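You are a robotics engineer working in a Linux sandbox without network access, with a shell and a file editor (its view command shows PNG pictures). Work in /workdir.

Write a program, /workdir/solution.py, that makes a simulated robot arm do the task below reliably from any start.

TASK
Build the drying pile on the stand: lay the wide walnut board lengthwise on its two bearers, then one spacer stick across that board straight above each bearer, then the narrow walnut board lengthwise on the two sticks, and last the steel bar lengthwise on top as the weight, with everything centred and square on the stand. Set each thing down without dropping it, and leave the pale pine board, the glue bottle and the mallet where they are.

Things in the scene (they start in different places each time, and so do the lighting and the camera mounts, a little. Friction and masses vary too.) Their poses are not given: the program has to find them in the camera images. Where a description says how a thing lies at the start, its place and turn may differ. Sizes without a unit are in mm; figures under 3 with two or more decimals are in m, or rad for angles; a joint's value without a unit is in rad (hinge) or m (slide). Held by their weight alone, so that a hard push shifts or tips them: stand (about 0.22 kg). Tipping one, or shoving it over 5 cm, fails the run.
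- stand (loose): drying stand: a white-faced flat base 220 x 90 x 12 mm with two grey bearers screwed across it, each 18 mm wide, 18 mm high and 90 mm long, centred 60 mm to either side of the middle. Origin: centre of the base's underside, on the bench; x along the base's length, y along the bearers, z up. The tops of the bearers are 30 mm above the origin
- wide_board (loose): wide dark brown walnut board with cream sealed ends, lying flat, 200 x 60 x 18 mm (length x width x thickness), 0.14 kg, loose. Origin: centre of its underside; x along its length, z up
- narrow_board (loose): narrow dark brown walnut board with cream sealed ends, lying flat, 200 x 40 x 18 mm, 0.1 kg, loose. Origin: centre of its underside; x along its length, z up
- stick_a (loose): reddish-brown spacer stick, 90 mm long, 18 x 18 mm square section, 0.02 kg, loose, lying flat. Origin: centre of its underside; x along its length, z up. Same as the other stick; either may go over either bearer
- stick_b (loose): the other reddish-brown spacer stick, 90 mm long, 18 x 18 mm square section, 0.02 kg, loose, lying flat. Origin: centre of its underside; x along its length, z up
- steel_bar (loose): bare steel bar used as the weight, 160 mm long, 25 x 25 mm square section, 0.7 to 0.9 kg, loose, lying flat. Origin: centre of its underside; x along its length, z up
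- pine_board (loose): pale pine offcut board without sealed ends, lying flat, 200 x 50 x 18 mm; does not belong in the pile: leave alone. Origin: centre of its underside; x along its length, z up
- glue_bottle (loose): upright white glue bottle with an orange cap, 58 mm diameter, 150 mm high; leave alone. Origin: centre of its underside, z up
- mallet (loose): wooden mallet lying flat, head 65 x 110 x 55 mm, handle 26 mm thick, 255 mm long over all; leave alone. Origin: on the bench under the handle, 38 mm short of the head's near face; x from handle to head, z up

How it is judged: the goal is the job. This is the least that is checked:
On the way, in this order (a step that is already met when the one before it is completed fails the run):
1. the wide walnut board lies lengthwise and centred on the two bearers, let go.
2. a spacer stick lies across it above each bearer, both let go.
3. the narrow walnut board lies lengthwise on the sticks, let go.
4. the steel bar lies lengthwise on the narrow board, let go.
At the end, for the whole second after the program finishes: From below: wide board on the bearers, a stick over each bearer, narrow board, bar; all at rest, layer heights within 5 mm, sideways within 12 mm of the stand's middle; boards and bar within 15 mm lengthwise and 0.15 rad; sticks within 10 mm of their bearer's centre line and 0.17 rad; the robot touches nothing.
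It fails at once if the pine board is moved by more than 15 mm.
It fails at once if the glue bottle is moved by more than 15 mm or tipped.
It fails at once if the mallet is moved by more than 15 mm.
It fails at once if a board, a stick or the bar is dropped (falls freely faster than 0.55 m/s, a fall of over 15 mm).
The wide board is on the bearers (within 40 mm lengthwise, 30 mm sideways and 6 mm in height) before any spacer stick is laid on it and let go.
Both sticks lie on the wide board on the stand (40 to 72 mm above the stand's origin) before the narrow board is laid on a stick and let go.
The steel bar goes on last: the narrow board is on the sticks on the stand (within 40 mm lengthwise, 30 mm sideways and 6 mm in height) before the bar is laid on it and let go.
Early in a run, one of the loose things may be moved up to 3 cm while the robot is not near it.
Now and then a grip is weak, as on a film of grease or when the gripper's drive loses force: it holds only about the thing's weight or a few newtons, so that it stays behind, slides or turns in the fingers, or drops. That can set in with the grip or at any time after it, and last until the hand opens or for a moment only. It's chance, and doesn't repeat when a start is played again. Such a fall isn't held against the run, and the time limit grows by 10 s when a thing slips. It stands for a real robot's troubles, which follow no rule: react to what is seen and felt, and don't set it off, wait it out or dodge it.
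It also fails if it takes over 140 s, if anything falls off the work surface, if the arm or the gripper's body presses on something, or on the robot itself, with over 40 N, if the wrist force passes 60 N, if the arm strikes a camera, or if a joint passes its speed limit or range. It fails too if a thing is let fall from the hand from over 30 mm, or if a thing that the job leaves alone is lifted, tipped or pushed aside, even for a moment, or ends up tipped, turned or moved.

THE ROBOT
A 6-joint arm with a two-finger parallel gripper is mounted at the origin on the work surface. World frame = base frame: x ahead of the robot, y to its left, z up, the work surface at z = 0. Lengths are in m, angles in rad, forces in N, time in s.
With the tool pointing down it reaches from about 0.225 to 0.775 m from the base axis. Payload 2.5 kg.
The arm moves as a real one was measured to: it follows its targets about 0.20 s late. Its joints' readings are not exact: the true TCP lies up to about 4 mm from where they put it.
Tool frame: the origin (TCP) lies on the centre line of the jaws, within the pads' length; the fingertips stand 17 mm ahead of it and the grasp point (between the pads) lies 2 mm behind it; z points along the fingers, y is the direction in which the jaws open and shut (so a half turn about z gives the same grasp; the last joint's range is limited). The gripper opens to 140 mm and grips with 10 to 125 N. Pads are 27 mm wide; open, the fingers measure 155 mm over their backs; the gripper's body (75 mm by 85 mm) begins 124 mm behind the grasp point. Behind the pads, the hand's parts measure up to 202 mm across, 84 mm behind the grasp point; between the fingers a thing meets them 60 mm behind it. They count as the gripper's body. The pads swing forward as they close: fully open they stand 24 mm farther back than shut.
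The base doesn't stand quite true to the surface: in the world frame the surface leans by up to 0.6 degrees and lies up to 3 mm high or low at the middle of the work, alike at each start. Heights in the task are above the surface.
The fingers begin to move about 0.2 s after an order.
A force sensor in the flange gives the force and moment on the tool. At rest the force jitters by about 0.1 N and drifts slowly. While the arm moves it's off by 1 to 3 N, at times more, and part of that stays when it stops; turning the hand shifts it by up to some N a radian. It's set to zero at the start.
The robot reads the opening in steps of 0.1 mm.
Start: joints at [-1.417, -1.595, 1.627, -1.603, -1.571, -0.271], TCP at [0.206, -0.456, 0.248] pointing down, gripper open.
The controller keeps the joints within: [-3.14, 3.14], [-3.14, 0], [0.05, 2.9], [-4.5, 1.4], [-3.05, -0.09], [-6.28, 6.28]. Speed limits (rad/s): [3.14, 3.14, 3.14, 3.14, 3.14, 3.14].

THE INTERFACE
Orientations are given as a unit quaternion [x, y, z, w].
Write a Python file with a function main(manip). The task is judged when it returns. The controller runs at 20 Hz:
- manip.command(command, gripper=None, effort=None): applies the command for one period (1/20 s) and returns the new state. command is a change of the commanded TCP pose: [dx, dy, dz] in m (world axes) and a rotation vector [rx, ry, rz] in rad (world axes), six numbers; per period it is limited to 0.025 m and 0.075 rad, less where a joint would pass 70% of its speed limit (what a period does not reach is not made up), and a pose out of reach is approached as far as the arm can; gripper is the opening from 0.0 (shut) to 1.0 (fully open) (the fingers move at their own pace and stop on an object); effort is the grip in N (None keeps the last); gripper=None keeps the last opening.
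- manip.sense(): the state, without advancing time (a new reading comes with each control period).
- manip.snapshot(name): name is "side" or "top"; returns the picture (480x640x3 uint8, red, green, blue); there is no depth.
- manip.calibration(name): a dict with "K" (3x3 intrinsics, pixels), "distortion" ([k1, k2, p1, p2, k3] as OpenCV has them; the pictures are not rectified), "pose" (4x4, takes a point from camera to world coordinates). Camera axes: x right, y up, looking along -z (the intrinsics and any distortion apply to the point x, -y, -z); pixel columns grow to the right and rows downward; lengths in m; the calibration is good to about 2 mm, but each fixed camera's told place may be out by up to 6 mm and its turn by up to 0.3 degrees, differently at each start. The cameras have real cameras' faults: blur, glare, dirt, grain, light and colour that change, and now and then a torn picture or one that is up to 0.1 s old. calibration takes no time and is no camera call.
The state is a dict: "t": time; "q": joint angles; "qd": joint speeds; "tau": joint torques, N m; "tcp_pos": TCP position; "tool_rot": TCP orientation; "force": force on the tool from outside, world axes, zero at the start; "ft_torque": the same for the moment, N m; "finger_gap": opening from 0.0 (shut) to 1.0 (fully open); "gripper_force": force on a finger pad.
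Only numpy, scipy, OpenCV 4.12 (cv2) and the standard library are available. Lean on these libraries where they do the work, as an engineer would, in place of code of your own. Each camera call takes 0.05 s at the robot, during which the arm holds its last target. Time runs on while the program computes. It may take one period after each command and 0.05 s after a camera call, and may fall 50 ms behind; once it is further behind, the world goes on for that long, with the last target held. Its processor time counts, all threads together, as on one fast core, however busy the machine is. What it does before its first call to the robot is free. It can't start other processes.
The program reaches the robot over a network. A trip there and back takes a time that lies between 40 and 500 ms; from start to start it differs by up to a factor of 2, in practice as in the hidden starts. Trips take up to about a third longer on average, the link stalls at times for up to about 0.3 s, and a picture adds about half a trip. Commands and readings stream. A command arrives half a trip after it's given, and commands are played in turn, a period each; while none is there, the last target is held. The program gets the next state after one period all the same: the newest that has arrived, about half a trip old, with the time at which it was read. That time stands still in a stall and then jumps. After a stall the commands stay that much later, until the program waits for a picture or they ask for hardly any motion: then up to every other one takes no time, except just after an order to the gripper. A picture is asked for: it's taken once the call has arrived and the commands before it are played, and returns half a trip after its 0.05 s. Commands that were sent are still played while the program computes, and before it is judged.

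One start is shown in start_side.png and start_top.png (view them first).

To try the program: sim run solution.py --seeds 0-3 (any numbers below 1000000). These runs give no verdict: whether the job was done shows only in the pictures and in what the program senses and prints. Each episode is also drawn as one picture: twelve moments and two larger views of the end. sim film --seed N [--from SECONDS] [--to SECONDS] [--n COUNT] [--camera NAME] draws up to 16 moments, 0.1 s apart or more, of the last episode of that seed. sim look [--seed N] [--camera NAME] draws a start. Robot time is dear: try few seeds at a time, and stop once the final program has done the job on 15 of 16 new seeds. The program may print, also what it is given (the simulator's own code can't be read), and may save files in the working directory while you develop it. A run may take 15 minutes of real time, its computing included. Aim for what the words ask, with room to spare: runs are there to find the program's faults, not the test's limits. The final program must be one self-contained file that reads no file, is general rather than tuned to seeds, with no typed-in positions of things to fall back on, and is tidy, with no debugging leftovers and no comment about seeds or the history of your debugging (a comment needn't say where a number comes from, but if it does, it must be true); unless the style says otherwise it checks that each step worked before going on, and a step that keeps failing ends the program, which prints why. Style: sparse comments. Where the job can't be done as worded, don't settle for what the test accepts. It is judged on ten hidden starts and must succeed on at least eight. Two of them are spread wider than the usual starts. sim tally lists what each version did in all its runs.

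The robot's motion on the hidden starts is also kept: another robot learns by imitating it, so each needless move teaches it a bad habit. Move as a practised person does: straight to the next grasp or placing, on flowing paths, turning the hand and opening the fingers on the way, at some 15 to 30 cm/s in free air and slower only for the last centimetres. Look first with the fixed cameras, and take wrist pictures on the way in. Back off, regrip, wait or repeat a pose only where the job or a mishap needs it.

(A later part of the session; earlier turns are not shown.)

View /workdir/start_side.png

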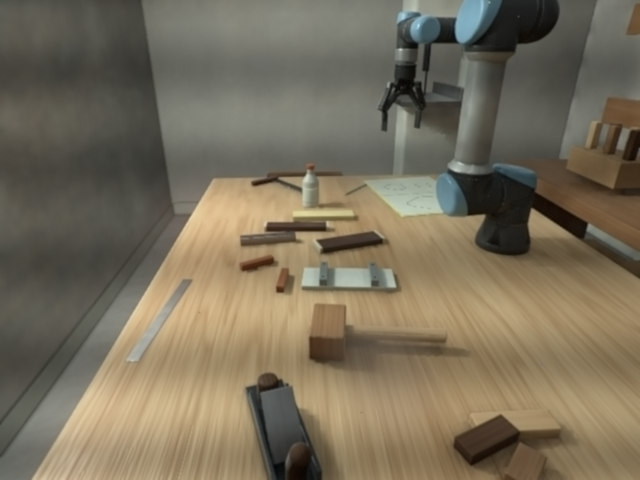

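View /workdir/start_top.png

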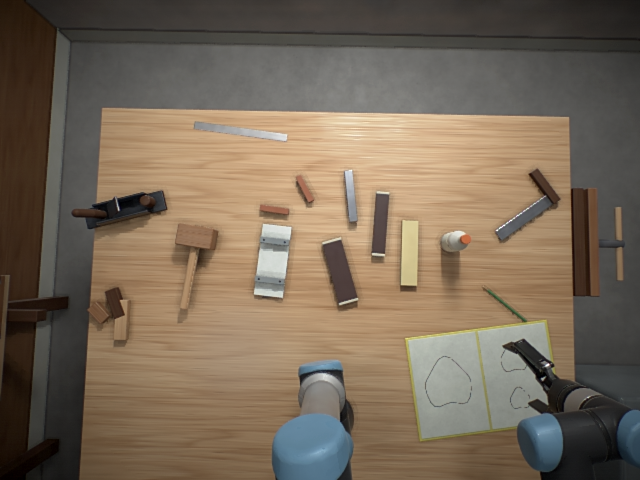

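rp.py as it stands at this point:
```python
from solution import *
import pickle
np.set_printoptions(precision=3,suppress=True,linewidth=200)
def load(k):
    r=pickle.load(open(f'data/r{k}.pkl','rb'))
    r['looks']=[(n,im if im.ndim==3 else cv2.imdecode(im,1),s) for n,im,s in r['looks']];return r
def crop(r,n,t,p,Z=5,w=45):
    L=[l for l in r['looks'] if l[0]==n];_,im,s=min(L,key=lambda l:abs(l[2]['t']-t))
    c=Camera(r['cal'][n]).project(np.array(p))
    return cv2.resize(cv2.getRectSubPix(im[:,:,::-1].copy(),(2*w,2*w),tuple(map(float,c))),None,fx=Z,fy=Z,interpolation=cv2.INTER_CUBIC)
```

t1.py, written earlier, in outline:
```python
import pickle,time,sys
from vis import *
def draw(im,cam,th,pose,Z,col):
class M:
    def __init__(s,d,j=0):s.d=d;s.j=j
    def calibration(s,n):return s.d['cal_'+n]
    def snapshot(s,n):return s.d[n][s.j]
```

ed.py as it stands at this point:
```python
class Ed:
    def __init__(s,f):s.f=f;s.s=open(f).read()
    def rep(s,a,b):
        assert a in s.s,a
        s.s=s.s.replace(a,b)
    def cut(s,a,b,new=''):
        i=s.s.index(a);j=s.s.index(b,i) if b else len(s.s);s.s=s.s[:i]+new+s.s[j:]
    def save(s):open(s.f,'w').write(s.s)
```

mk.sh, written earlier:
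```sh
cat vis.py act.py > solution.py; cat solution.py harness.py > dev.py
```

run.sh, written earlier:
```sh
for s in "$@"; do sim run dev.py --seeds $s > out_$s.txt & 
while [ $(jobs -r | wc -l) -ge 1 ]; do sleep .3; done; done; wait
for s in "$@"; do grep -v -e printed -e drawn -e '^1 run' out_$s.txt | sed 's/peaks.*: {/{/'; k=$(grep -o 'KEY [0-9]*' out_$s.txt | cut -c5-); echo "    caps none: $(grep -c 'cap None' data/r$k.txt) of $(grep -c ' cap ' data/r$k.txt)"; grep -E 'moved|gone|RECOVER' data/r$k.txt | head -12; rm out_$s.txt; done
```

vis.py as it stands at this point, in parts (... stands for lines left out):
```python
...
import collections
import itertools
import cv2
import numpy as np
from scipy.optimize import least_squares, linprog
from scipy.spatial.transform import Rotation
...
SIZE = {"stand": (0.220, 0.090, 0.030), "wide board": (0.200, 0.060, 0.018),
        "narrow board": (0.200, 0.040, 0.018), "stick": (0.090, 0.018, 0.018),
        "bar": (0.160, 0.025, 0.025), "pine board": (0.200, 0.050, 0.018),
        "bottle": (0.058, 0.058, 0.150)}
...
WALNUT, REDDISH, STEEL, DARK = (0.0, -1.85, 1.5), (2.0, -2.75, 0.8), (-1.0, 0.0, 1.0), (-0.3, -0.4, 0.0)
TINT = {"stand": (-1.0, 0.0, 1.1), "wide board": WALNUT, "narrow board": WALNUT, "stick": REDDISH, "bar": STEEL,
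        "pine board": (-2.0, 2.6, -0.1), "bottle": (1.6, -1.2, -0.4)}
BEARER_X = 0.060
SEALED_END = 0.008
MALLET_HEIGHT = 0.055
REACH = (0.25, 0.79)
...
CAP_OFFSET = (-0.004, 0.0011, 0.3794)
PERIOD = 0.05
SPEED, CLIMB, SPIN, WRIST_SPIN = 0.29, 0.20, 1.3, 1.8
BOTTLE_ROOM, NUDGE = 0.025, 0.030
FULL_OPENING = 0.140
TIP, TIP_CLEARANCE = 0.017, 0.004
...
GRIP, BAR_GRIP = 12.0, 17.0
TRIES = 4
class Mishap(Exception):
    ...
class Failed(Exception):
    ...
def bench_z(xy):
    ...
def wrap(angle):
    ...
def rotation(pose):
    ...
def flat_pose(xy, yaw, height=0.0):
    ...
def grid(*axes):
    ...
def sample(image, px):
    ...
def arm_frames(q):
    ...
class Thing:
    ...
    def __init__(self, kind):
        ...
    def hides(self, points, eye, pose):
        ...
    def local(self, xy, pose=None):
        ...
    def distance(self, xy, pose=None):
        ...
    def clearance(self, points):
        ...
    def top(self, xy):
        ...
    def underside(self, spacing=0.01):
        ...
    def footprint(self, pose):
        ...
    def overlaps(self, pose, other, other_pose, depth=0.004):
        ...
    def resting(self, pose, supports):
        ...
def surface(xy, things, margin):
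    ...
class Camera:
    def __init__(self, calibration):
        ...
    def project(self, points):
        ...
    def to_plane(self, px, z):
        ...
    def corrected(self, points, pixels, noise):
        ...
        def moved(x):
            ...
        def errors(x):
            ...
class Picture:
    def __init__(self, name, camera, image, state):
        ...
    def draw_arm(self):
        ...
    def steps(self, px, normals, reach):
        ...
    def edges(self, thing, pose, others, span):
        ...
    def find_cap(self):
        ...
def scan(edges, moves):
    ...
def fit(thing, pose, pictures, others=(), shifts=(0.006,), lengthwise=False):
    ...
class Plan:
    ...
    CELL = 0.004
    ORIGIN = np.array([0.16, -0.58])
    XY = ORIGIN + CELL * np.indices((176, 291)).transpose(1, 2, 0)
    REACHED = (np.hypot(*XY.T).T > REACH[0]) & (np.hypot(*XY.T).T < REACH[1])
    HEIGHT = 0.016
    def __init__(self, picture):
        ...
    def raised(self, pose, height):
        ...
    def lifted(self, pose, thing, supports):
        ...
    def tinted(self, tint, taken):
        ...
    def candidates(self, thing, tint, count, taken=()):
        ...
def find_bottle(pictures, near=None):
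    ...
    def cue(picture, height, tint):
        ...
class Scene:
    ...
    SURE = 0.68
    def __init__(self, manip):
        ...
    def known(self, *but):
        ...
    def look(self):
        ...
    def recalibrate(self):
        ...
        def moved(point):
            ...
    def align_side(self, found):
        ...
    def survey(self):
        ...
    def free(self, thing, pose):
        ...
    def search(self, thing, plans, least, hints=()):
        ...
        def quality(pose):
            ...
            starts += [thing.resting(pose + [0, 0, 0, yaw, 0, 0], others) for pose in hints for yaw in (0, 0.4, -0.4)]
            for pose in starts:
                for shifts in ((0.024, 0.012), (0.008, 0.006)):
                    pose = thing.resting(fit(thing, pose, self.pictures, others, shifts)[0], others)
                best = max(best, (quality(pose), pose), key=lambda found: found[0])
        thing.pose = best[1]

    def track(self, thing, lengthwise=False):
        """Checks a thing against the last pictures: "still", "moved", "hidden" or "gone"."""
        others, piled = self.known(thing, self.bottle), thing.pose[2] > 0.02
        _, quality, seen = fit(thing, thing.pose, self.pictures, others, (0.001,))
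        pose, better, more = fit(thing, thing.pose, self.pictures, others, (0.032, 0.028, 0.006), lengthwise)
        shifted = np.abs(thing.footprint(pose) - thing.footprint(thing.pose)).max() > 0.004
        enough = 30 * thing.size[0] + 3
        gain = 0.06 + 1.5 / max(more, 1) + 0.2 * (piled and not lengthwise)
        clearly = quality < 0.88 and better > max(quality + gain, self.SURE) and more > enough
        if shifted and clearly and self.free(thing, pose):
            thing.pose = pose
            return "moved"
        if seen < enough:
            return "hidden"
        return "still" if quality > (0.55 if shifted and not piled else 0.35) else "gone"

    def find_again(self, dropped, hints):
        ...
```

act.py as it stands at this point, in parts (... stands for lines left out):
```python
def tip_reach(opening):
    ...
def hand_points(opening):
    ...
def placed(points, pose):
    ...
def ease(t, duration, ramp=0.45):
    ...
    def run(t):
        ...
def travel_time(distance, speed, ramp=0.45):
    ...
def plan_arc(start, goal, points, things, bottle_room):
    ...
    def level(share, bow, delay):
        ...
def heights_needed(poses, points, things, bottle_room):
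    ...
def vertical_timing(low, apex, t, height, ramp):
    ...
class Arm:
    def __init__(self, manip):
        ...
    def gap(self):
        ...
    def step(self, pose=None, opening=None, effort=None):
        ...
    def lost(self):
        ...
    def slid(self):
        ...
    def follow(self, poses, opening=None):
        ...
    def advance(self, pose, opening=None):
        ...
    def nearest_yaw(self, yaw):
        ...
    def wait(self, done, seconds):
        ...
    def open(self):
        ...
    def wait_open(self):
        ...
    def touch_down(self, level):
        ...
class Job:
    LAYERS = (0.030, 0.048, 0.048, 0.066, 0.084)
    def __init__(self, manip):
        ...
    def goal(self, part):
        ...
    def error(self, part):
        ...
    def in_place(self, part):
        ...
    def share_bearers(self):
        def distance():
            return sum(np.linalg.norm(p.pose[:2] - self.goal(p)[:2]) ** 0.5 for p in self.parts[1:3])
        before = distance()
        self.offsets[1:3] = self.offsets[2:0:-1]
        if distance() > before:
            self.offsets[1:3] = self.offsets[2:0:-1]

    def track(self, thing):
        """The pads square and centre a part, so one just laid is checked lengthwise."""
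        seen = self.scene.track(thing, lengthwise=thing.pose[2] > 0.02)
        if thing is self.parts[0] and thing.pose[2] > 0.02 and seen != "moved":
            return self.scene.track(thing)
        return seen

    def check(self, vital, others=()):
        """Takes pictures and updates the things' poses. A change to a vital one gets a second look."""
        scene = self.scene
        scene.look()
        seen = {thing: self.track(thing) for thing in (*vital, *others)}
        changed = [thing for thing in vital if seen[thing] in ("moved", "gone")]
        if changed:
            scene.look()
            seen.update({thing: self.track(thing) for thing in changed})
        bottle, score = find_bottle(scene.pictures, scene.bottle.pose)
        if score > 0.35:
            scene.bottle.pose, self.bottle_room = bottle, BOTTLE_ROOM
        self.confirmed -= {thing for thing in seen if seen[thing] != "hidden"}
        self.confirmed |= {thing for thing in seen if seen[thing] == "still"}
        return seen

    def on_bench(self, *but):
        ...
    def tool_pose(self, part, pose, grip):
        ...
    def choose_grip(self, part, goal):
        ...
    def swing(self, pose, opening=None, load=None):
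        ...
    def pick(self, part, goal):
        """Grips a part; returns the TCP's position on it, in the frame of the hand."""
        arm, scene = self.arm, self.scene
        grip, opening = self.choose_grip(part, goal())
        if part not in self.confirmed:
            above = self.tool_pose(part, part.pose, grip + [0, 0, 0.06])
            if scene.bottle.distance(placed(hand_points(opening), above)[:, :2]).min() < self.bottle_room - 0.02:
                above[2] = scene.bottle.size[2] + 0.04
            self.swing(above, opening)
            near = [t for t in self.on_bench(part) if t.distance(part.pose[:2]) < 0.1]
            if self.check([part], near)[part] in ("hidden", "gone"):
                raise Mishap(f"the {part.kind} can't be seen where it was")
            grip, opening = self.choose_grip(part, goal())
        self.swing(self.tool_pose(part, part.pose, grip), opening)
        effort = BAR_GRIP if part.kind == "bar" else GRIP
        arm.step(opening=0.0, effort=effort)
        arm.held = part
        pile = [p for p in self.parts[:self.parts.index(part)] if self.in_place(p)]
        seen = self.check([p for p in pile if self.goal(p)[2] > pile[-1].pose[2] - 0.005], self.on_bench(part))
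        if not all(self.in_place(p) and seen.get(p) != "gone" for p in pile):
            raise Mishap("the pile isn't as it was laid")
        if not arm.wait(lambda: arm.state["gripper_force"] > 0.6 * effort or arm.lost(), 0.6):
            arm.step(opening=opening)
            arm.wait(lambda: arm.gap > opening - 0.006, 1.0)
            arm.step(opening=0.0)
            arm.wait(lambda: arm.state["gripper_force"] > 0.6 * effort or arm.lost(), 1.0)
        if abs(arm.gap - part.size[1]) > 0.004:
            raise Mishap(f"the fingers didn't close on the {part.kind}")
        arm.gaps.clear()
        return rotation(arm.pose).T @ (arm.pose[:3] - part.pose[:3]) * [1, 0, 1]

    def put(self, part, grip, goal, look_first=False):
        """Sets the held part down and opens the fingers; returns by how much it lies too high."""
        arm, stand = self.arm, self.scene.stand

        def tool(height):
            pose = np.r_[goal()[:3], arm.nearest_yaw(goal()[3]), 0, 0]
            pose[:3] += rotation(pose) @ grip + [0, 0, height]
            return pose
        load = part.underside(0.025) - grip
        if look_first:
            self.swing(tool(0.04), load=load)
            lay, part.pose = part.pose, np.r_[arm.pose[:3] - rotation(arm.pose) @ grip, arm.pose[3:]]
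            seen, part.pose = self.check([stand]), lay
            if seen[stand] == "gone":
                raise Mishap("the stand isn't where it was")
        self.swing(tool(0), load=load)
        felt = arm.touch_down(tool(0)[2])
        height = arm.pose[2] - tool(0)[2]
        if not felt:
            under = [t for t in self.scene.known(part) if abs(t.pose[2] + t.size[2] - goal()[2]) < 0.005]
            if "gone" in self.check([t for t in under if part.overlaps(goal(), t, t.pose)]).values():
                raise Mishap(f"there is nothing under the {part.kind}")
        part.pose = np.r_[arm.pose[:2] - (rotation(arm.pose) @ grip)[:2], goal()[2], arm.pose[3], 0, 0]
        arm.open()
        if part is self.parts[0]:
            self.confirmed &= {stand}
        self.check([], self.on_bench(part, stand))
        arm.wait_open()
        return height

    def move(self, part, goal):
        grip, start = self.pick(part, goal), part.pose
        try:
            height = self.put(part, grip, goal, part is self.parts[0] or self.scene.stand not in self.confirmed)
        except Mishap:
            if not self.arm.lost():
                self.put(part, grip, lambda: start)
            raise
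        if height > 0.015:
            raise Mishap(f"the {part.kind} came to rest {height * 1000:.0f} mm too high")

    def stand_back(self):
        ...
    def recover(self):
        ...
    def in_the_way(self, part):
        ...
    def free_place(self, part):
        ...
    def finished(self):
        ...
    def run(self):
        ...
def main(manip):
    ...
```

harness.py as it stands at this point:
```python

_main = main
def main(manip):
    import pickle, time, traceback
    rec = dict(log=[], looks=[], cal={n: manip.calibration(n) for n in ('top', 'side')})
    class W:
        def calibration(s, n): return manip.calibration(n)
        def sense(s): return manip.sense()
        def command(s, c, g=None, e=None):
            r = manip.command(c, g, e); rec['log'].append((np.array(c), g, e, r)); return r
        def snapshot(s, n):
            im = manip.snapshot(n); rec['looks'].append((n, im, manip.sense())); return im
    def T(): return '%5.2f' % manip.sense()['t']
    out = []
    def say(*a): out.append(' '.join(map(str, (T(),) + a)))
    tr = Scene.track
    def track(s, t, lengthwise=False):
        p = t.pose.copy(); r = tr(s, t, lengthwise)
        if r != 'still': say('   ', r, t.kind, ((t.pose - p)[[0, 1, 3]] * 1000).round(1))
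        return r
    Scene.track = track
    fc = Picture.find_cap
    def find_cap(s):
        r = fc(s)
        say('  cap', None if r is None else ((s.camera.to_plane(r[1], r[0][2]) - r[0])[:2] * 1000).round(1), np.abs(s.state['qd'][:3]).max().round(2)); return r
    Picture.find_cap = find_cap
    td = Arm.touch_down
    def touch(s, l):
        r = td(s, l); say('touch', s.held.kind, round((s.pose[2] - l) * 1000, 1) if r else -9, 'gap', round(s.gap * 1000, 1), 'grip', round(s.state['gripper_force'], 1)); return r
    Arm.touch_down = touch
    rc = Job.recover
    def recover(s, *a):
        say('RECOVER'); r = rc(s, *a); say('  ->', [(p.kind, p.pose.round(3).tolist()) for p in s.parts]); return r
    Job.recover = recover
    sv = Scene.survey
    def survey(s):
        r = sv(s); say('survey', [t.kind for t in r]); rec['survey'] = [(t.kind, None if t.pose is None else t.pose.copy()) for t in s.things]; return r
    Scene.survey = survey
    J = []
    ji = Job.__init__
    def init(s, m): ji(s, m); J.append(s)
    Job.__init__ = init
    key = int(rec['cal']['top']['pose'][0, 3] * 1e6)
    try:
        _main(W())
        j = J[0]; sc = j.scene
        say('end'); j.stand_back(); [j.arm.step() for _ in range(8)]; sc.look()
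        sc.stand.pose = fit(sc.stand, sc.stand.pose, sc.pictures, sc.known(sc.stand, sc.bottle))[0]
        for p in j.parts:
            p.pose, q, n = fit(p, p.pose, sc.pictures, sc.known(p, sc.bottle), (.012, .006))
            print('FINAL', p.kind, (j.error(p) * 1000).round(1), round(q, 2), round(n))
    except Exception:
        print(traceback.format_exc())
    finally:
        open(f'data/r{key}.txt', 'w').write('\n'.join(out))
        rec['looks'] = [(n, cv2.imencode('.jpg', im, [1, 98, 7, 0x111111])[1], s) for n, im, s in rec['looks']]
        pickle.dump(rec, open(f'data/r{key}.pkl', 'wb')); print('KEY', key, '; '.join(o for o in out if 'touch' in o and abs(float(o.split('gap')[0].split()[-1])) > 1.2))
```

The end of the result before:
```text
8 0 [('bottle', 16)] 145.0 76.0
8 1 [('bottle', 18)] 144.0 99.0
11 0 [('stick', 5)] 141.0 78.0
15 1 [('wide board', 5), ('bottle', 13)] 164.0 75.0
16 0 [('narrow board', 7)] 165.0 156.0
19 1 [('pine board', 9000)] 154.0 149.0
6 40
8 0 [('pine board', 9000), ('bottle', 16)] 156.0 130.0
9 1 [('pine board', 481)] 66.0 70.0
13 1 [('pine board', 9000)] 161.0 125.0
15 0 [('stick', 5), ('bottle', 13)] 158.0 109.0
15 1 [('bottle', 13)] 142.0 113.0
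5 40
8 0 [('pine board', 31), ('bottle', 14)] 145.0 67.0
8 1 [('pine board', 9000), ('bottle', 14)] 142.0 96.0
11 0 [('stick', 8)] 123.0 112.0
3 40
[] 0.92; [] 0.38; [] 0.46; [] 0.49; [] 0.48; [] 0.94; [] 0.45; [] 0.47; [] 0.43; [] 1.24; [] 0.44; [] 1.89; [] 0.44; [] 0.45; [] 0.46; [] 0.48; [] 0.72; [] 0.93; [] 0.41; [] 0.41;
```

```bash
cd /workdir; cat > t11.py <<'E'
from rp import *
from t1 import M
o=[]
for i in range(20):
    d=pickle.load(open(f'data/s{i}.pkl','rb'));S=Scene(M(d));S.survey();b=S.bottle.pose[:3];r=[]
    for n,c in(('top',S.top),('side',S.side)):
        m=c.project(b+[0,0,.08]);im=cv2.resize(cv2.getRectSubPix(d[n][0][:,:,::-1].copy(),(50,56),tuple(map(float,m))),None,fx=4,fy=4,interpolation=cv2.INTER_CUBIC)
        a=np.linspace(0,6.28,24)
        for rad,z in((.029,0),(.029,.095),(.014,.15)):
            for p in c.project(b+np.c_[rad*np.cos(a),rad*np.sin(a),z+0*a]):cv2.circle(im,tuple(((p-m)*4+[100,112]).astype(int).tolist()),1,(0,200,0),-1)
        r.append(im)
    o.append(np.hstack(r))
cv2.imwrite('pics/m0.png',np.vstack([np.hstack(o[i*4:i*4+4]) for i in range(5)]))
E
python3 t11.py
```

View /workdir/pics/m0.png

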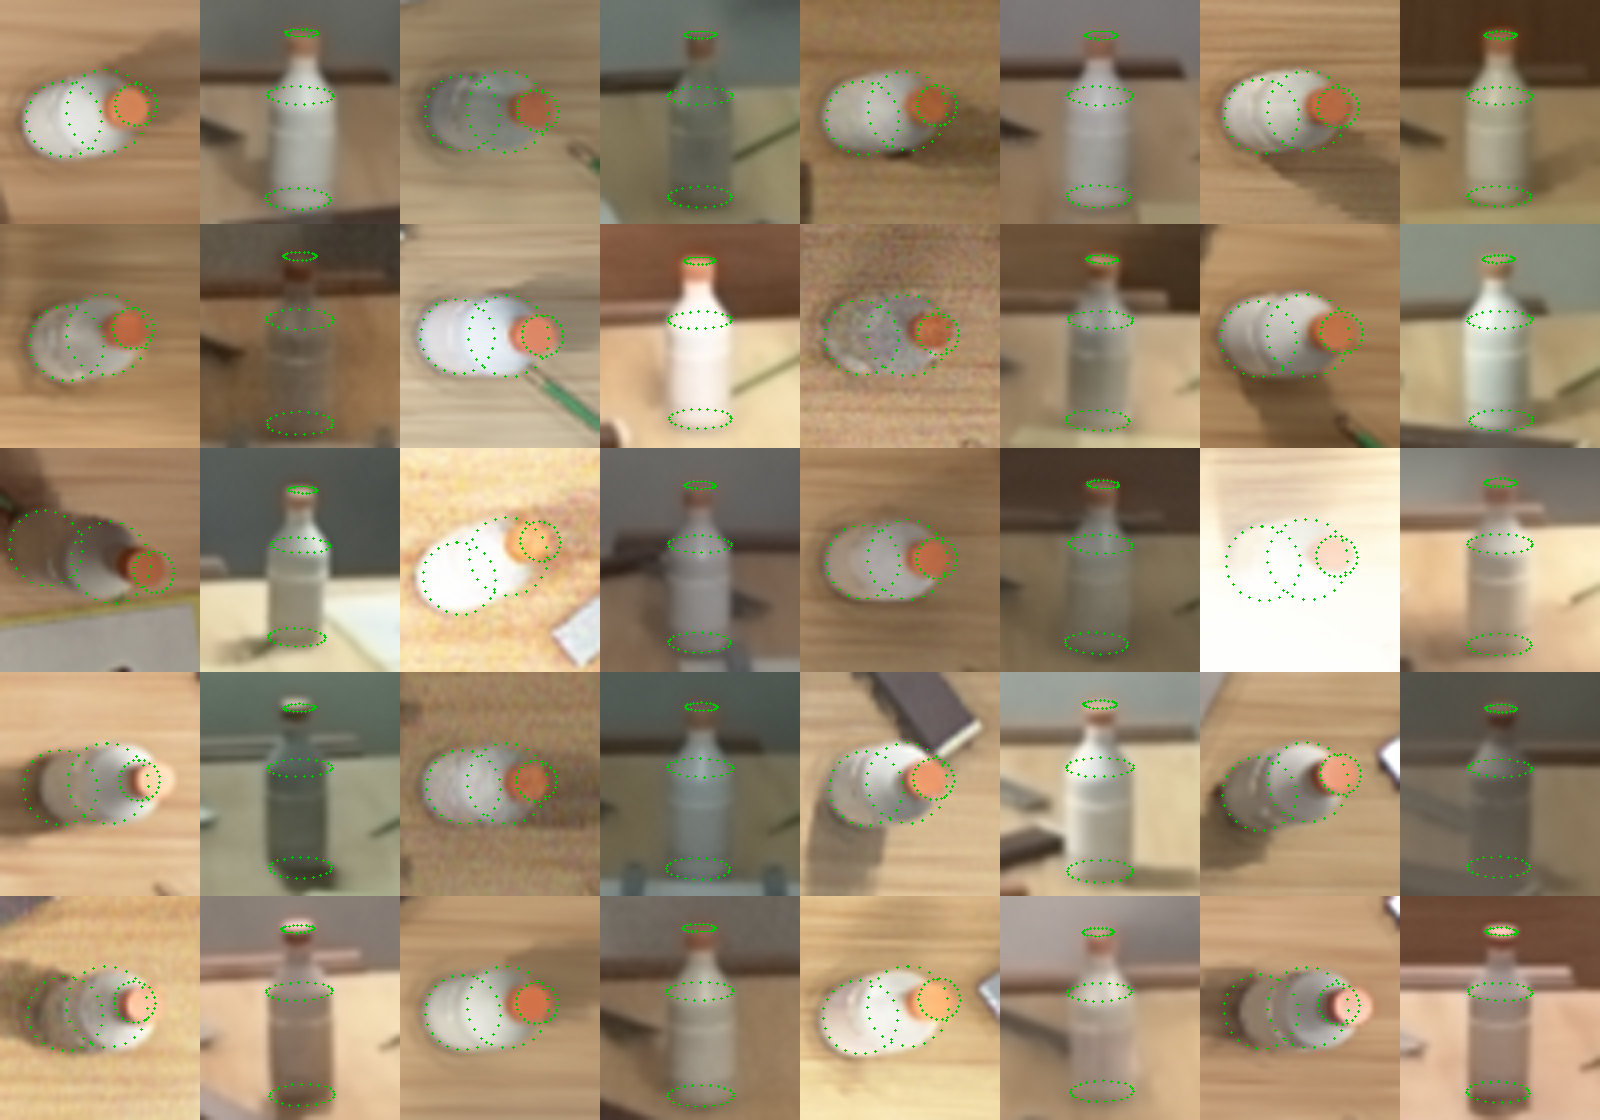

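```bash
cd /workdir; bash run.sh 100 101 102 103 104 105
```

```text
seed 100: ran (37.13 s, 0.67 s of it while the program computed)
  {'wrist_N': 12.71, 'joint_speed': 0.41}
    The pile is built.
    FINAL wide board [-2.1  4.3  0.   6. ] 0.93 21
    FINAL stick [  0.8   2.8   0.  -39.9] 0.86 14
    FINAL stick [0.5 2.8 0.  4.5] 0.91 14
    FINAL narrow board [-3.8  2.3  0.  -4. ] 0.79 37
    FINAL bar [ -1.7   1.3   0.  -12.5] 0.84 32
    KEY 448593 
    caps none: 1 of 15
 4.22     moved narrow board [-18.8   8.3   2. ]
seed 101: ran (37.17 s, 0.53 s of it while the program computed)
  {'wrist_N': 13.13, 'joint_speed': 0.36}
    The pile is built.
    FINAL wide board [-2.   4.6 -0.  -1.1] 0.81 25
    FINAL stick [ 0.4  3.6 -0.  19.9] 1.02 13
    FINAL stick [  0.9   3.   -0.  -20.1] 1.04 14
    FINAL narrow board [-0.5  4.9 -0.   4.9] 0.81 38
    FINAL bar [-0.8  2.1 -0.   8.4] 0.9 33
    KEY 436452 
    caps none: 1 of 15
 4.90     moved stand [-23.4 -15.7   9.1]
seed 102: ran (32.97 s, 0.58 s of it while the program computed)
  {'wrist_N': 15.99, 'joint_speed': 0.57}
    The pile is built.
    FINAL wide board [0.6 1.3 0.  5.6] 0.86 32
    FINAL stick [-1.1  3.7  0.  12.5] 1.01 11
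    FINAL stick [-1.9  1.3  0.  -5.3] 1.0 11
    FINAL narrow board [-0.5 -5.5  0.   1.6] 0.82 30
    FINAL bar [-3.1  1.3  0.  28.6] 0.73 31
    KEY 431341 
    caps none: 1 of 15
seed 103: ran (40.51 s, 0.78 s of it while the program computed)
  {'wrist_N': 14.08, 'joint_speed': 0.53}
    Mishap: the wide board slipped out of the fingers
    Mishap: the stick slipped out of the fingers
    The pile is built.
    FINAL wide board [ 1.9 -2.4 -0.  -7.5] 0.91 25
    FINAL stick [ 2.   1.6 -0.   3.3] 0.87 11
    FINAL stick [ 2.1 -0.5 -0.   7.9] 0.93 11
    FINAL narrow board [ 0.7 -4.7 -0.  -9.5] 0.77 34
    FINAL bar [  4.1   0.5  -0.  -30.5] 0.9 30
    KEY 442098 
    caps none: 1 of 19
 4.08     moved bar [15.7 20.6  7.5]
 4.78 RECOVER
19.58 RECOVER
seed 104: ran (33.27 s, 0.55 s of it while the program computed)
  {'wrist_N': 17.96, 'joint_speed': 0.52}
    The pile is built.
    FINAL wide board [ 1.1 -1.4  0.  -4. ] 0.97 30
    FINAL stick [-0.7 -2.6  0.  13.4] 0.91 11
    FINAL stick [-0.7 -1.3  0.  13.4] 0.94 10
    FINAL narrow board [ -1.  -12.5   0.    4. ] 0.87 22
    FINAL bar [ 1.   0.1  0.  -5. ] 0.82 29
    KEY 455055 
    caps none: 1 of 15
 4.79     moved stick [ -7.7 -20.3 -13.3]
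seed 105: ran (35.11 s, 0.85 s of it while the program computed)
  {'wrist_N': 16.4, 'joint_speed': 0.56}
    The pile is built.
    FINAL wide board [ -4.3   5.2  -0.  -16.2] 0.8 31
    FINAL stick [  0.3   1.9   0.  -64.8] 0.82 13
    FINAL stick [-2.7  1.5  0.  10.7] 0.87 14
    FINAL narrow board [-1.8  3.7  0.  -8.2] 0.8 38
    FINAL bar [-0.9  2.8  0.   1.8] 0.84 33
    KEY 427431 
    caps none: 1 of 15
 4.33     moved narrow board [ -4. -16.   4.]
23.46     moved pine board [  9.5 -30.4  66. ]
26.25     moved pine board [ -9.8  29.9 -66. ]
```

```bash
cd /workdir; python3 - <<'E'
from rp import *
o=[]
for k in(455055,448593,427431,442098):
    r=load(k);p=dict(r['survey'])['stand'][:3]+[0,0,.04]
    T=[s['t'] for n,_,s in r['looks'] if n=='top']
    o.append(np.vstack([crop(r,'top',T[-4],p),crop(r,'top',99,p)]))
r=load(455055);L=[s for _,_,_,s in r['log']]+[s for _,_,s in r['looks']];L={s['t']:s for s in L};t=np.array(sorted(L));P=np.array([L[x]['tcp_pos'] for x in t]);G=np.array([L[x]['finger_gap'] for x in t])
v=np.linalg.norm(np.gradient(P,t,axis=0),axis=1)
im=np.full((450,1800,3),255,np.uint8)
for y,c in((v*1000,(0,0,255)),(P[:,2]*1500,(255,0,0)),(G*140,(0,150,0))):cv2.polylines(im,[np.c_[t*55,440-y].astype(np.int32)],False,c)
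for y in(150,300):cv2.line(im,(0,440-y),(1800,440-y),(200,200,200))
cv2.imwrite('pics/m0.png',np.vstack([np.hstack(o),im]))
E
```

View /workdir/pics/m0.png

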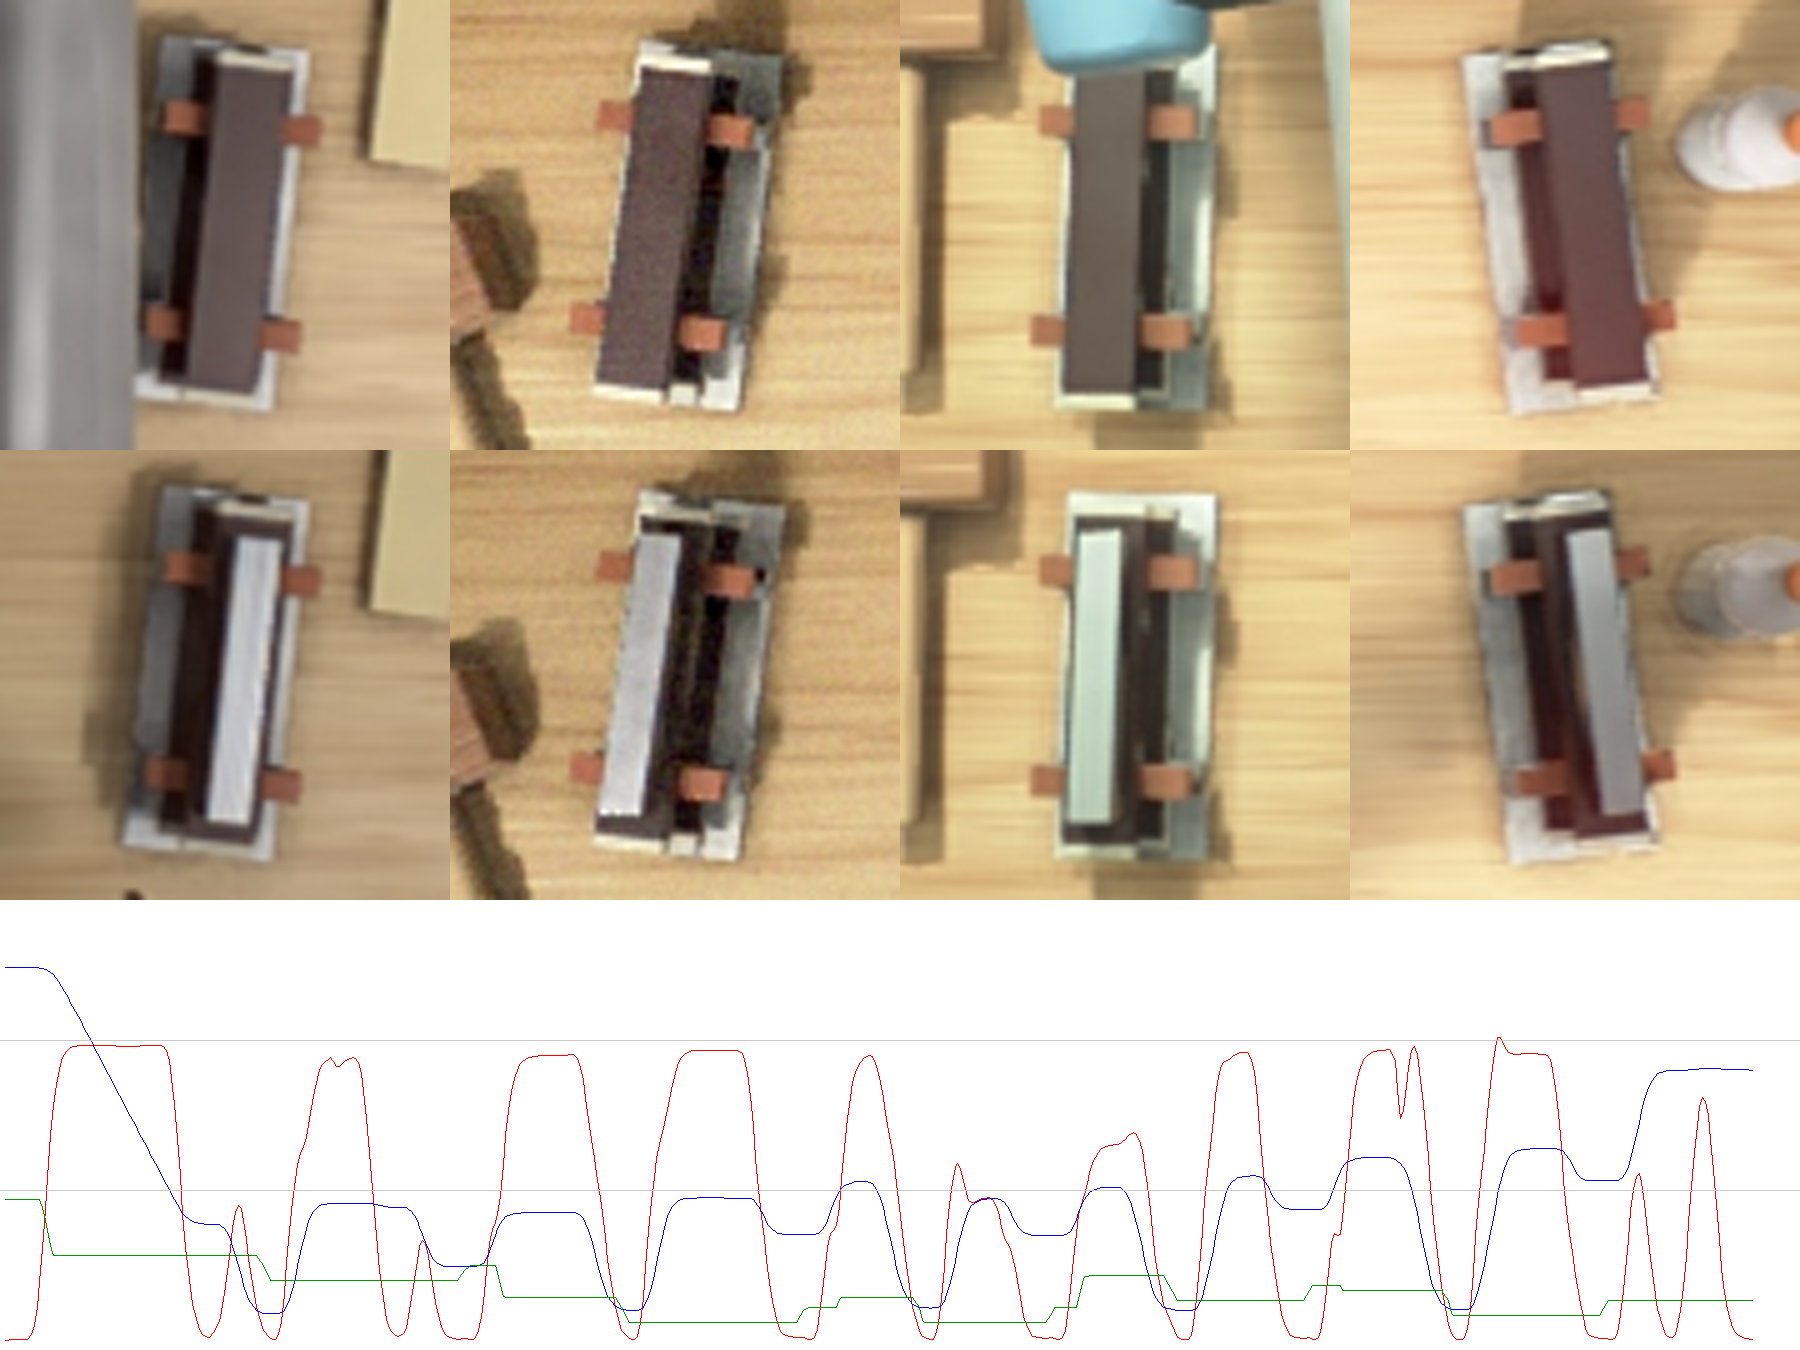

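```bash
cd /workdir; awk 'length>120{print FILENAME": "FNR}' solution.py; grep -n -i -E 'dbg|seed|debug' solution.py; python3 - <<'E'
import ast,re
s=open('solution.py').read()
for n in {x.name for x in ast.walk(ast.parse(s)) if isinstance(x,ast.FunctionDef)}|set(re.findall(r'\b[A-Z_]{4,}\b',s)):
    if len(re.findall(r'\b'+n+r'\b',s))<2:print('once:',n)
E
grep -n -A1 -B3 '^def scan' solution.py; sim run solution.py --seeds 200-203; sim run solution.py --seeds 204-207
```

```text
once: INTER_CUBIC
once: BORDER_REPLICATE
once: MORPH_OPEN
once: main
once: INTER_LINEAR
320-        return (top, self.camera.project(top) + shift) if good.mean() > 0.6 else None
321-
322-
323:def scan(edges, moves):
324-    """Summed edge strength for each change of pose."""
seed 200: ran (28.07 s, 0.68 s of it while the program computed)
  peaks (forces smoothed over 0.04 s; joint_speed as a share of its limit): {'wrist_N': 16.94, 'joint_speed': 0.54}
  printed:
    The pile is built.
seed 201: ran (34.8 s, 0.75 s of it while the program computed)
  peaks (forces smoothed over 0.04 s; joint_speed as a share of its limit): {'wrist_N': 13.66, 'joint_speed': 0.49}
  printed:
    The pile is built.
seed 202: ran (33.74 s, 0.54 s of it while the program computed)
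  peaks (forces smoothed over 0.04 s; joint_speed as a share of its limit): {'wrist_N': 11.39, 'joint_speed': 0.41}
  printed:
    The pile is built.
seed 203: ran (30.32 s, 0.58 s of it while the program computed)
  peaks (forces smoothed over 0.04 s; joint_speed as a share of its limit): {'wrist_N': 15.66, 'joint_speed': 0.53}
  printed:
    The pile is built.
seed 200 drawn, picture: /workdir/pics/film_49_200.png
seed 201 drawn, picture: /workdir/pics/film_49_201.png
seed 202 drawn, picture: /workdir/pics/film_49_202.png
seed 203 drawn, picture: /workdir/pics/film_49_203.png
4 run
seed 204: ran (34.42 s, 0.8 s of it while the program computed)
  peaks (forces smoothed over 0.04 s; joint_speed as a share of its limit): {'wrist_N': 16.37, 'joint_speed': 0.46}
  printed:
    Mishap: the wide board slipped out of the fingers
    The pile is built.
seed 205: ran (30.97 s, 0.62 s of it while the program computed)
  peaks (forces smoothed over 0.04 s; joint_speed as a share of its limit): {'wrist_N': 10.69, 'joint_speed': 0.53}
  printed:
    The pile is built.
seed 206: ran (33.14 s, 0.58 s of it while the program computed)
  peaks (forces smoothed over 0.04 s; joint_speed as a share of its limit): {'wrist_N': 13.74, 'joint_speed': 0.45}
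  printed:
    The pile is built.
seed 207: ran (42.35 s, 0.61 s of it while the program computed)
  peaks (forces smoothed over 0.04 s; joint_speed as a share of its limit): {'wrist_N': 15.56, 'joint_speed': 0.5}
  printed:
    Mishap: the pile isn't as it was laid
    Mishap: the pile isn't as it was laid
    The pile is built.
seed 204 drawn, picture: /workdir/pics/film_53_204.png
seed 205 drawn, picture: /workdir/pics/film_53_205.png
seed 206 drawn, picture: /workdir/pics/film_53_206.png
seed 207 drawn, picture: /workdir/pics/film_53_207.png
4 run
```

View /workdir/pics/film_53_207.png

```bash
cd /workdir; bash run.sh 207; cat $(ls -t data/r*.txt | head -1) | cut -c1-330
```

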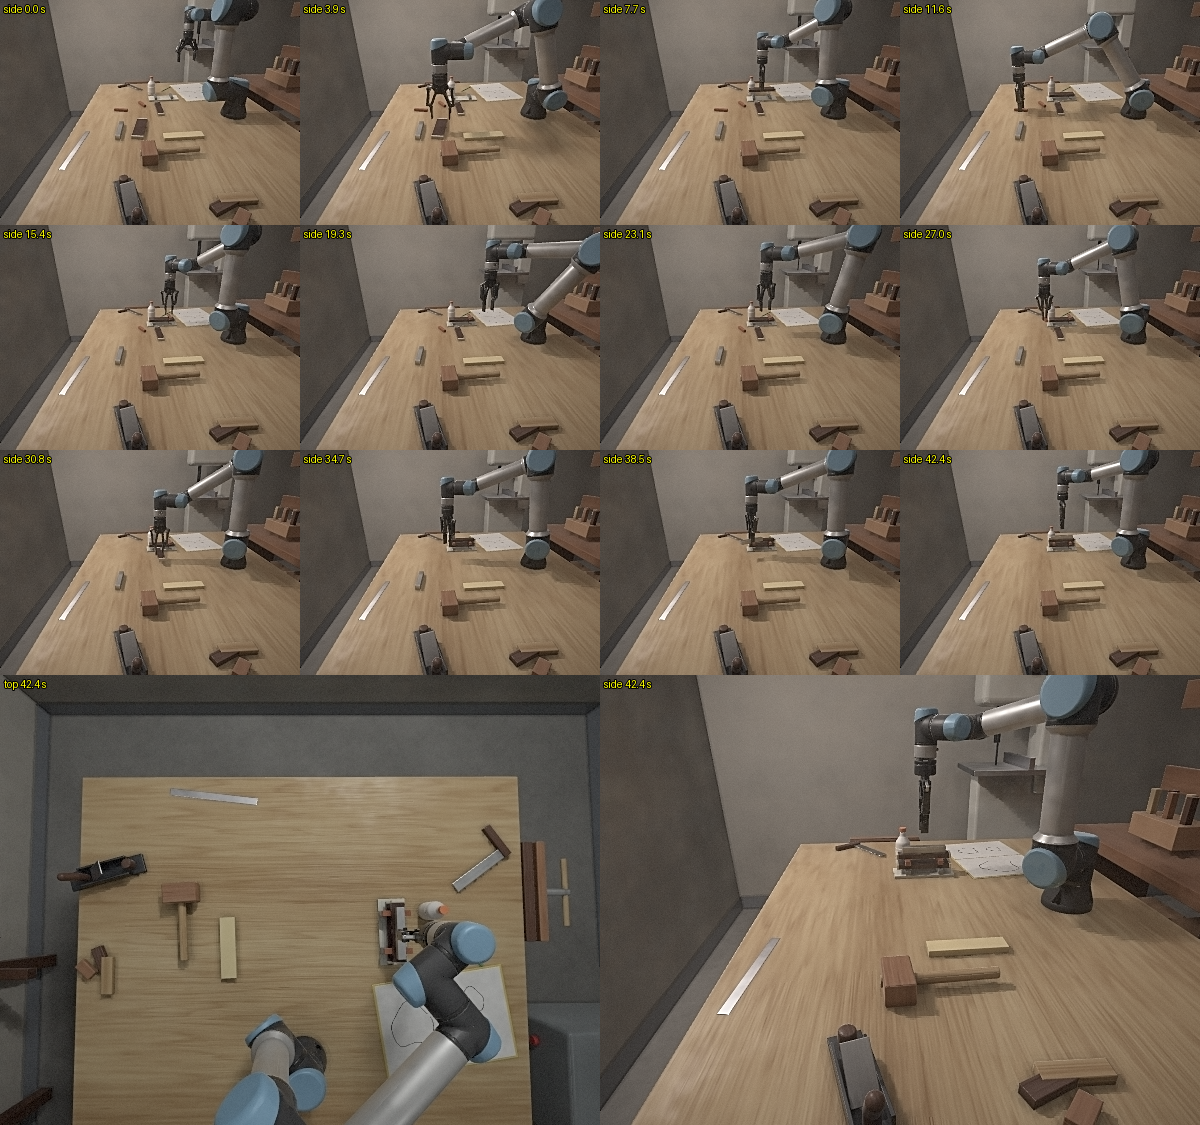

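```text
seed 207: ran (34.84 s, 0.56 s of it while the program computed)
  {'wrist_N': 23.42, 'joint_speed': 0.5}
    The pile is built.
    FINAL wide board [-0.7 -5.2  0.   4.9] 1.03 24
    FINAL stick [ -0.   -2.2   0.  -31.2] 0.88 11
    FINAL stick [-0.6 -1.4  0.  13.2] 0.99 11
    FINAL narrow board [ 0.2 -5.8  0.  14.9] 0.88 34
    FINAL bar [-0.9 -0.2  0.  -1.6] 0.83 30
    KEY 454008 14.28 touch stick 3.4 gap 16.8 grip 20.6
    caps none: 1 of 15
 4.92     moved stand [ 13.8   6.8 -10.9]
 0.28   cap None 0.0
 0.40 survey []
 3.72   cap [-2.9  1.3] 0.01
 4.92   cap [-0.3  1.2] 0.01
 4.92     moved stand [ 13.8   6.8 -10.9]
 7.59   cap [ 0.4 -0.6] 0.02
 8.74 touch wide board 0.7 gap 59.5 grip 13.0
 9.12   cap [-0.4 -1.7] 0.0
11.68   cap [-0.3  0.6] 0.01
14.28 touch stick 3.4 gap 16.8 grip 20.6
14.63   cap [-1.3 -2.2] 0.0
16.74   cap [0.  0.5] 0.01
18.59 touch stick 0.3 gap 17.3 grip 14.7
18.95   cap [0.3 0.5] 0.0
20.72   cap [ 0.3 -0.5] 0.01
23.22 touch narrow board 0.3 gap 39.3 grip 12.9
23.58   cap [0.2 0. ] 0.0
26.77   cap [-1.2  0.3] 0.0
29.88 touch bar 0.7 gap 24.1 grip 19.4
30.24   cap [0.1 0.1] 0.0
31.36   cap [-0.2  0.9] 0.01
31.36 end
33.44   cap [-2.1 -1.3] 0.0
```

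```bash
cd /workdir; cat > t12.py <<'E'
from rp import *
import sys
class R:
    def __init__(s,r):s.r=r;s.i=0;s.s=r['looks'][0][2]
    def calibration(s,n):return s.r['cal'][n]
    def snapshot(s,n):
        l=s.r['looks'][s.i];s.i+=1;assert l[0]==n;s.s=l[2];return l[1]
    def sense(s):return s.s
for k in sys.argv[1:]:
    r=load(k);m=R(r);J=Job(m);S=J.scene;S.survey();J.share_bearers();j=0;print(k,S.stand.pose[:2])
    while m.i<len(r['looks'])-2:
        S.look();st=S.pictures[0].state;z=st['tcp_pos'][2]
        if j<5 and np.linalg.norm(st['tcp_pos'][:2]-J.goal(J.parts[j])[:2])<.035 and abs(z-J.LAYERS[j]-.021)<.012 and z>.04:
            J.parts[j].pose=J.goal(J.parts[j]);j+=1;continue
        if j==0:
            if z<.03:S.track(S.stand)
            continue
        if z>.03 and j<5:continue
        msg=''
        for th in [S.stand][:j<5]+[p for p in J.parts[:j] if p.pose[2]>J.parts[j-1].pose[2]-.005]:
            O=S.known(th,S.bottle);a=fit(th,th.pose,S.pictures,O,(.001,));b=fit(th,th.pose,S.pictures,O,(.032,.028,.006),th is not S.stand);top=fit(th,th.pose,S.pictures[:1],O,(.001,))[2]
            p=th.pose.copy();res=J.track(th);th.pose=p
            if res!='still' or a[1]<.65 or b[1]-a[1]>.1:msg+=' | %s %s q%.2f/%d(top %d) best %.2f/%d d%d'%(th.kind,res,a[1],a[2],top,b[1],b[2],1000*np.linalg.norm(b[0][:2]-p[:2]))
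        if msg:print('   ',j,msg)
E
python3 t12.py 454008 448593 436452 431341 442098 455055 427431 431862 452643 428915 442149 438974 422551 431434
```

```text
454008 [ 0.398 -0.309]
    2  | stand still q0.78/17(top 2) best 0.90/15 d22
448593 [0.486 0.329]
436452 [0.509 0.324]
431341 [ 0.427 -0.077]
    2  | stand still q0.67/21(top 0) best 0.79/18 d16
442098 [ 0.435 -0.275]
455055 [ 0.39  -0.145]
    3  | stand still q0.73/19(top 0) best 0.86/17 d25 | stick still q0.59/7(top 0) best 0.58/7 d0 | stick still q0.64/7(top 0) best 0.66/7 d6
427431 [0.405 0.298]
431862 [ 0.533 -0.316]
    4  | narrow board still q0.63/18(top 0) best 0.63/18 d0
452643 [ 0.6   -0.086]
    4  | stand still q0.84/14(top 0) best 0.98/12 d11
428915 [ 0.443 -0.075]
    4  | stand moved q0.73/20(top 0) best 0.87/18 d13
    5  | bar still q0.58/14(top 0) best 0.58/14 d0
442149 [ 0.471 -0.102]
    2  | stick still q0.60/16(top 7) best 0.60/15 d2
    3  | stick still q0.59/17(top 11) best 0.59/17 d2
    3  | stick still q0.60/17(top 11) best 0.60/17 d2
438974 [0.524 0.031]
    1  | stand moved q0.59/44(top 22) best 0.98/50 d15 | wide board moved q0.46/40(top 19) best 0.57/40 d5
    1  | stand moved q0.58/44(top 22) best 0.99/50 d15 | wide board moved q0.46/40(top 19) best 0.57/40 d5
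    2  | stand moved q0.70/27(top 5) best 1.01/34 d15 | stick still q0.35/15(top 5) best 0.26/21 d43
    3  | stand moved q0.49/29(top 17) best 0.99/31 d16 | stick gone q0.19/10(top 10) best 0.19/10 d16 | stick still q0.37/20(top 10) best 0.40/21 d29
    4  | stand moved q0.62/14(top 2) best 1.16/15 d13 | narrow board moved q0.50/9(top 0) best 0.74/11 d6
422551 [ 0.507 -0.225]
    2  | stand still q0.90/13(top 0) best 1.13/14 d12 | stick still q0.61/6(top 0) best 0.66/6 d12
    4  | stand moved q0.85/18(top 0) best 1.11/18 d12
    4  | stand moved q0.86/18(top 0) best 1.10/17 d11
    4  | stand moved q0.87/18(top 0) best 1.10/17 d10
    4  | stand moved q0.86/18(top 0) best 1.10/17 d11
    4  | stand moved q0.86/18(top 0) best 1.13/17 d11
431434 [0.407 0.339]
    4  | narrow board still q0.64/41(top 17) best 0.63/41 d2
```

```bash
cd /workdir; python3 - <<'E'
from ed import Ed
v=Ed('vis.py')
v.rep("def track(self, thing, lengthwise=False):","def track(self, thing, lengthwise=False, top_only=False):")
v.rep('''        _, quality, seen = fit(thing, thing.pose, self.pictures, others, (0.001,))
        pose, better, more = fit(thing, thing.pose, self.pictures, others,''','''        pictures = self.pictures[:1] if top_only else self.pictures
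        _, quality, seen = fit(thing, thing.pose, pictures, others, (0.001,))
        pose, better, more = fit(thing, thing.pose, pictures, others,''')
v.rep("0.55 if shifted and not piled else","0.55 if shifted and not (piled or top_only) else")
v.save()
a=Ed('act.py')
a.cut("    def track(self","    def check(",'''    def track(self, thing):
        """The pads square and centre a part, so one just laid is checked lengthwise.

        The side camera can't tell a sideways shift of the pile; the top one checks the stand for that.
        """
        covered = thing is self.scene.stand and 0.02 < self.parts[0].pose[2] < 0.035
        return self.scene.track(thing, lengthwise=thing.pose[2] > 0.02, top_only=covered)

''')
a.cut("        seen = self.check([p for p in pile if","        if not all(self.in_place(p) and",'''        fresh = [p for p in pile if p not in self.confirmed and p.pose[2] > pile[-1].pose[2] - 0.005]
        seen = self.check(fresh, self.on_bench(part, scene.stand) + [scene.stand] * bool(fresh or not pile))
''')
a.rep('''        if part is self.parts[0]:
            self.confirmed &= {stand}
''','''        self.confirmed.discard(part)
        if part is self.parts[0]:
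            self.confirmed.clear()  # what was seen earlier may have been nudged since
''')
a.rep("part is self.parts[0] or self.scene.stand not in self.confirmed)","look_first=part is self.parts[0])")
a.save()
h=Ed('harness.py');h.rep("def track(s, t, lengthwise=False):","def track(s, t, **k):");h.rep("tr(s, t, lengthwise)","tr(s, t, **k)");h.save()
s=open('t12.py').read()
s=s.replace("a=fit(th,th.pose,S.pictures,O,(.001,));b=fit(th,th.pose,S.pictures,O,","PI=S.pictures[:1] if th is S.stand else S.pictures;a=fit(th,th.pose,PI,O,(.001,));b=fit(th,th.pose,PI,O,").replace("if res!='still' or a[1]<.65 or b[1]-a[1]>.1:","if res!='hidden' and (res!='still' or a[1]<.55 or b[1]-a[1]>.1 or th is S.stand):")
open('t12.py','w').write(s)
E
sh mk.sh; python3 t12.py 454008 448593 436452 431341 442098 455055 427431 431862 452643 428915 442149 438974 422551 431434 428464 | cut -c1-200
```

```text
454008 [ 0.398 -0.309]
    3  | stand still q1.08/18(top 18) best 1.08/18 d0
    4  | stand still q1.03/24(top 24) best 1.03/24 d0
448593 [0.486 0.329]
    1  | stand still q1.13/16(top 16) best 1.13/16 d1
    2  | stand still q1.11/24(top 24) best 1.11/24 d0
    3  | stand still q1.09/24(top 24) best 1.09/24 d0
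    4  | stand still q1.08/24(top 24) best 1.08/24 d0
436452 [0.509 0.324]
    1  | stand still q1.10/24(top 24) best 1.10/24 d1
    2  | stand still q1.12/24(top 24) best 1.12/24 d0
    3  | stand still q1.09/23(top 23) best 1.09/23 d1
    4  | stand still q1.13/23(top 23) best 1.13/23 d0
431341 [ 0.427 -0.077]
    1  | stand still q1.08/24(top 24) best 1.08/24 d0
    3  | stand still q1.05/23(top 23) best 1.05/23 d0
    4  | stand still q0.94/14(top 14) best 0.94/14 d0
442098 [ 0.435 -0.275]
    1  | stand still q1.11/25(top 25) best 1.11/25 d0
    3  | stand still q1.14/24(top 24) best 1.14/24 d0
    4  | stand still q1.12/24(top 24) best 1.12/24 d0
455055 [ 0.39  -0.145]
    1  | stand still q1.14/24(top 24) best 1.14/24 d0
    2  | stand still q1.10/14(top 14) best 1.10/14 d1
427431 [0.405 0.298]
    1  | stand still q1.14/24(top 24) best 1.14/24 d0
    2  | stand still q1.13/24(top 24) best 1.13/24 d0
    3  | stand still q1.09/23(top 23) best 1.09/23 d0
    4  | stand still q1.09/19(top 19) best 1.09/19 d1
431862 [ 0.533 -0.316]
    1  | stand still q1.17/25(top 25) best 1.18/25 d1
    2  | stand still q1.15/24(top 24) best 1.16/24 d1
    3  | stand still q1.20/24(top 24) best 1.21/24 d2
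452643 [ 0.6   -0.086]
    1  | stand still q1.08/25(top 25) best 1.08/25 d0
    2  | stand still q1.04/24(top 24) best 1.04/24 d0
    3  | stand still q0.97/24(top 24) best 0.97/24 d0
428915 [ 0.443 -0.075]
    1  | stand still q1.08/14(top 14) best 1.08/14 d0
    2  | stand still q1.06/23(top 23) best 1.06/23 d0
    3  | stand still q1.07/16(top 16) best 1.07/16 d1
442149 [ 0.471 -0.102]
    1  | stand still q1.04/17(top 17) best 1.04/17 d1
    3  | stand still q0.98/15(top 15) best 0.99/15 d1
    3  | stand still q0.98/15(top 15) best 0.99/15 d1
    4  | stand still q0.88/21(top 21) best 0.88/21 d0
438974 [0.524 0.031]
    1  | stand moved q0.41/22(top 22) best 0.99/26 d16 | wide board still q0.46/40(top 19) best 0.57/40 d5
    1  | stand moved q0.41/22(top 22) best 0.99/26 d16 | wide board still q0.46/40(top 19) best 0.57/40 d5
    2  | stick still q0.35/15(top 5) best 0.26/21 d43
    3  | stand moved q0.28/17(top 17) best 1.05/17 d17 | stick gone q0.19/10(top 10) best 0.19/10 d16 | stick still q0.37/20(top 10) best 0.40/21 d29
    4  | narrow board moved q0.50/9(top 0) best 0.74/11 d6
422551 [ 0.507 -0.225]
    1  | stand still q1.26/12(top 12) best 1.26/12 d1
    3  | stand still q1.20/24(top 24) best 1.20/24 d1
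431434 [0.407 0.339]
    1  | stand still q1.06/25(top 25) best 1.06/25 d0
    2  | stand still q1.03/24(top 24) best 1.03/24 d0
    3  | stand still q1.00/23(top 23) best 1.00/23 d0
    4  | stand still q0.86/17(top 17) best 0.86/17 d1
428464 [0.546 0.172]
    1  | stand still q0.93/24(top 24) best 0.93/24 d0
    2  | stand still q1.24/23(top 23) best 1.24/23 d0
    3  | stand still q1.18/23(top 23) best 1.18/23 d0
    4  | stand still q1.17/10(top 10) best 1.17/10 d0
    5  | bar gone q0.23/26(top 16) best 0.30/26 d12
    5  | bar still q0.39/9(top 0) best 0.43/10 d12
    5  | bar gone q0.34/10(top 0) best 0.45/10 d10
    5  | bar gone q0.27/21(top 8) best 0.33/20 d11
    5  | bar gone q0.23/31(top 16) best 0.29/30 d29
    5  | bar gone q0.20/25(top 15) best 0.27/26 d11
```

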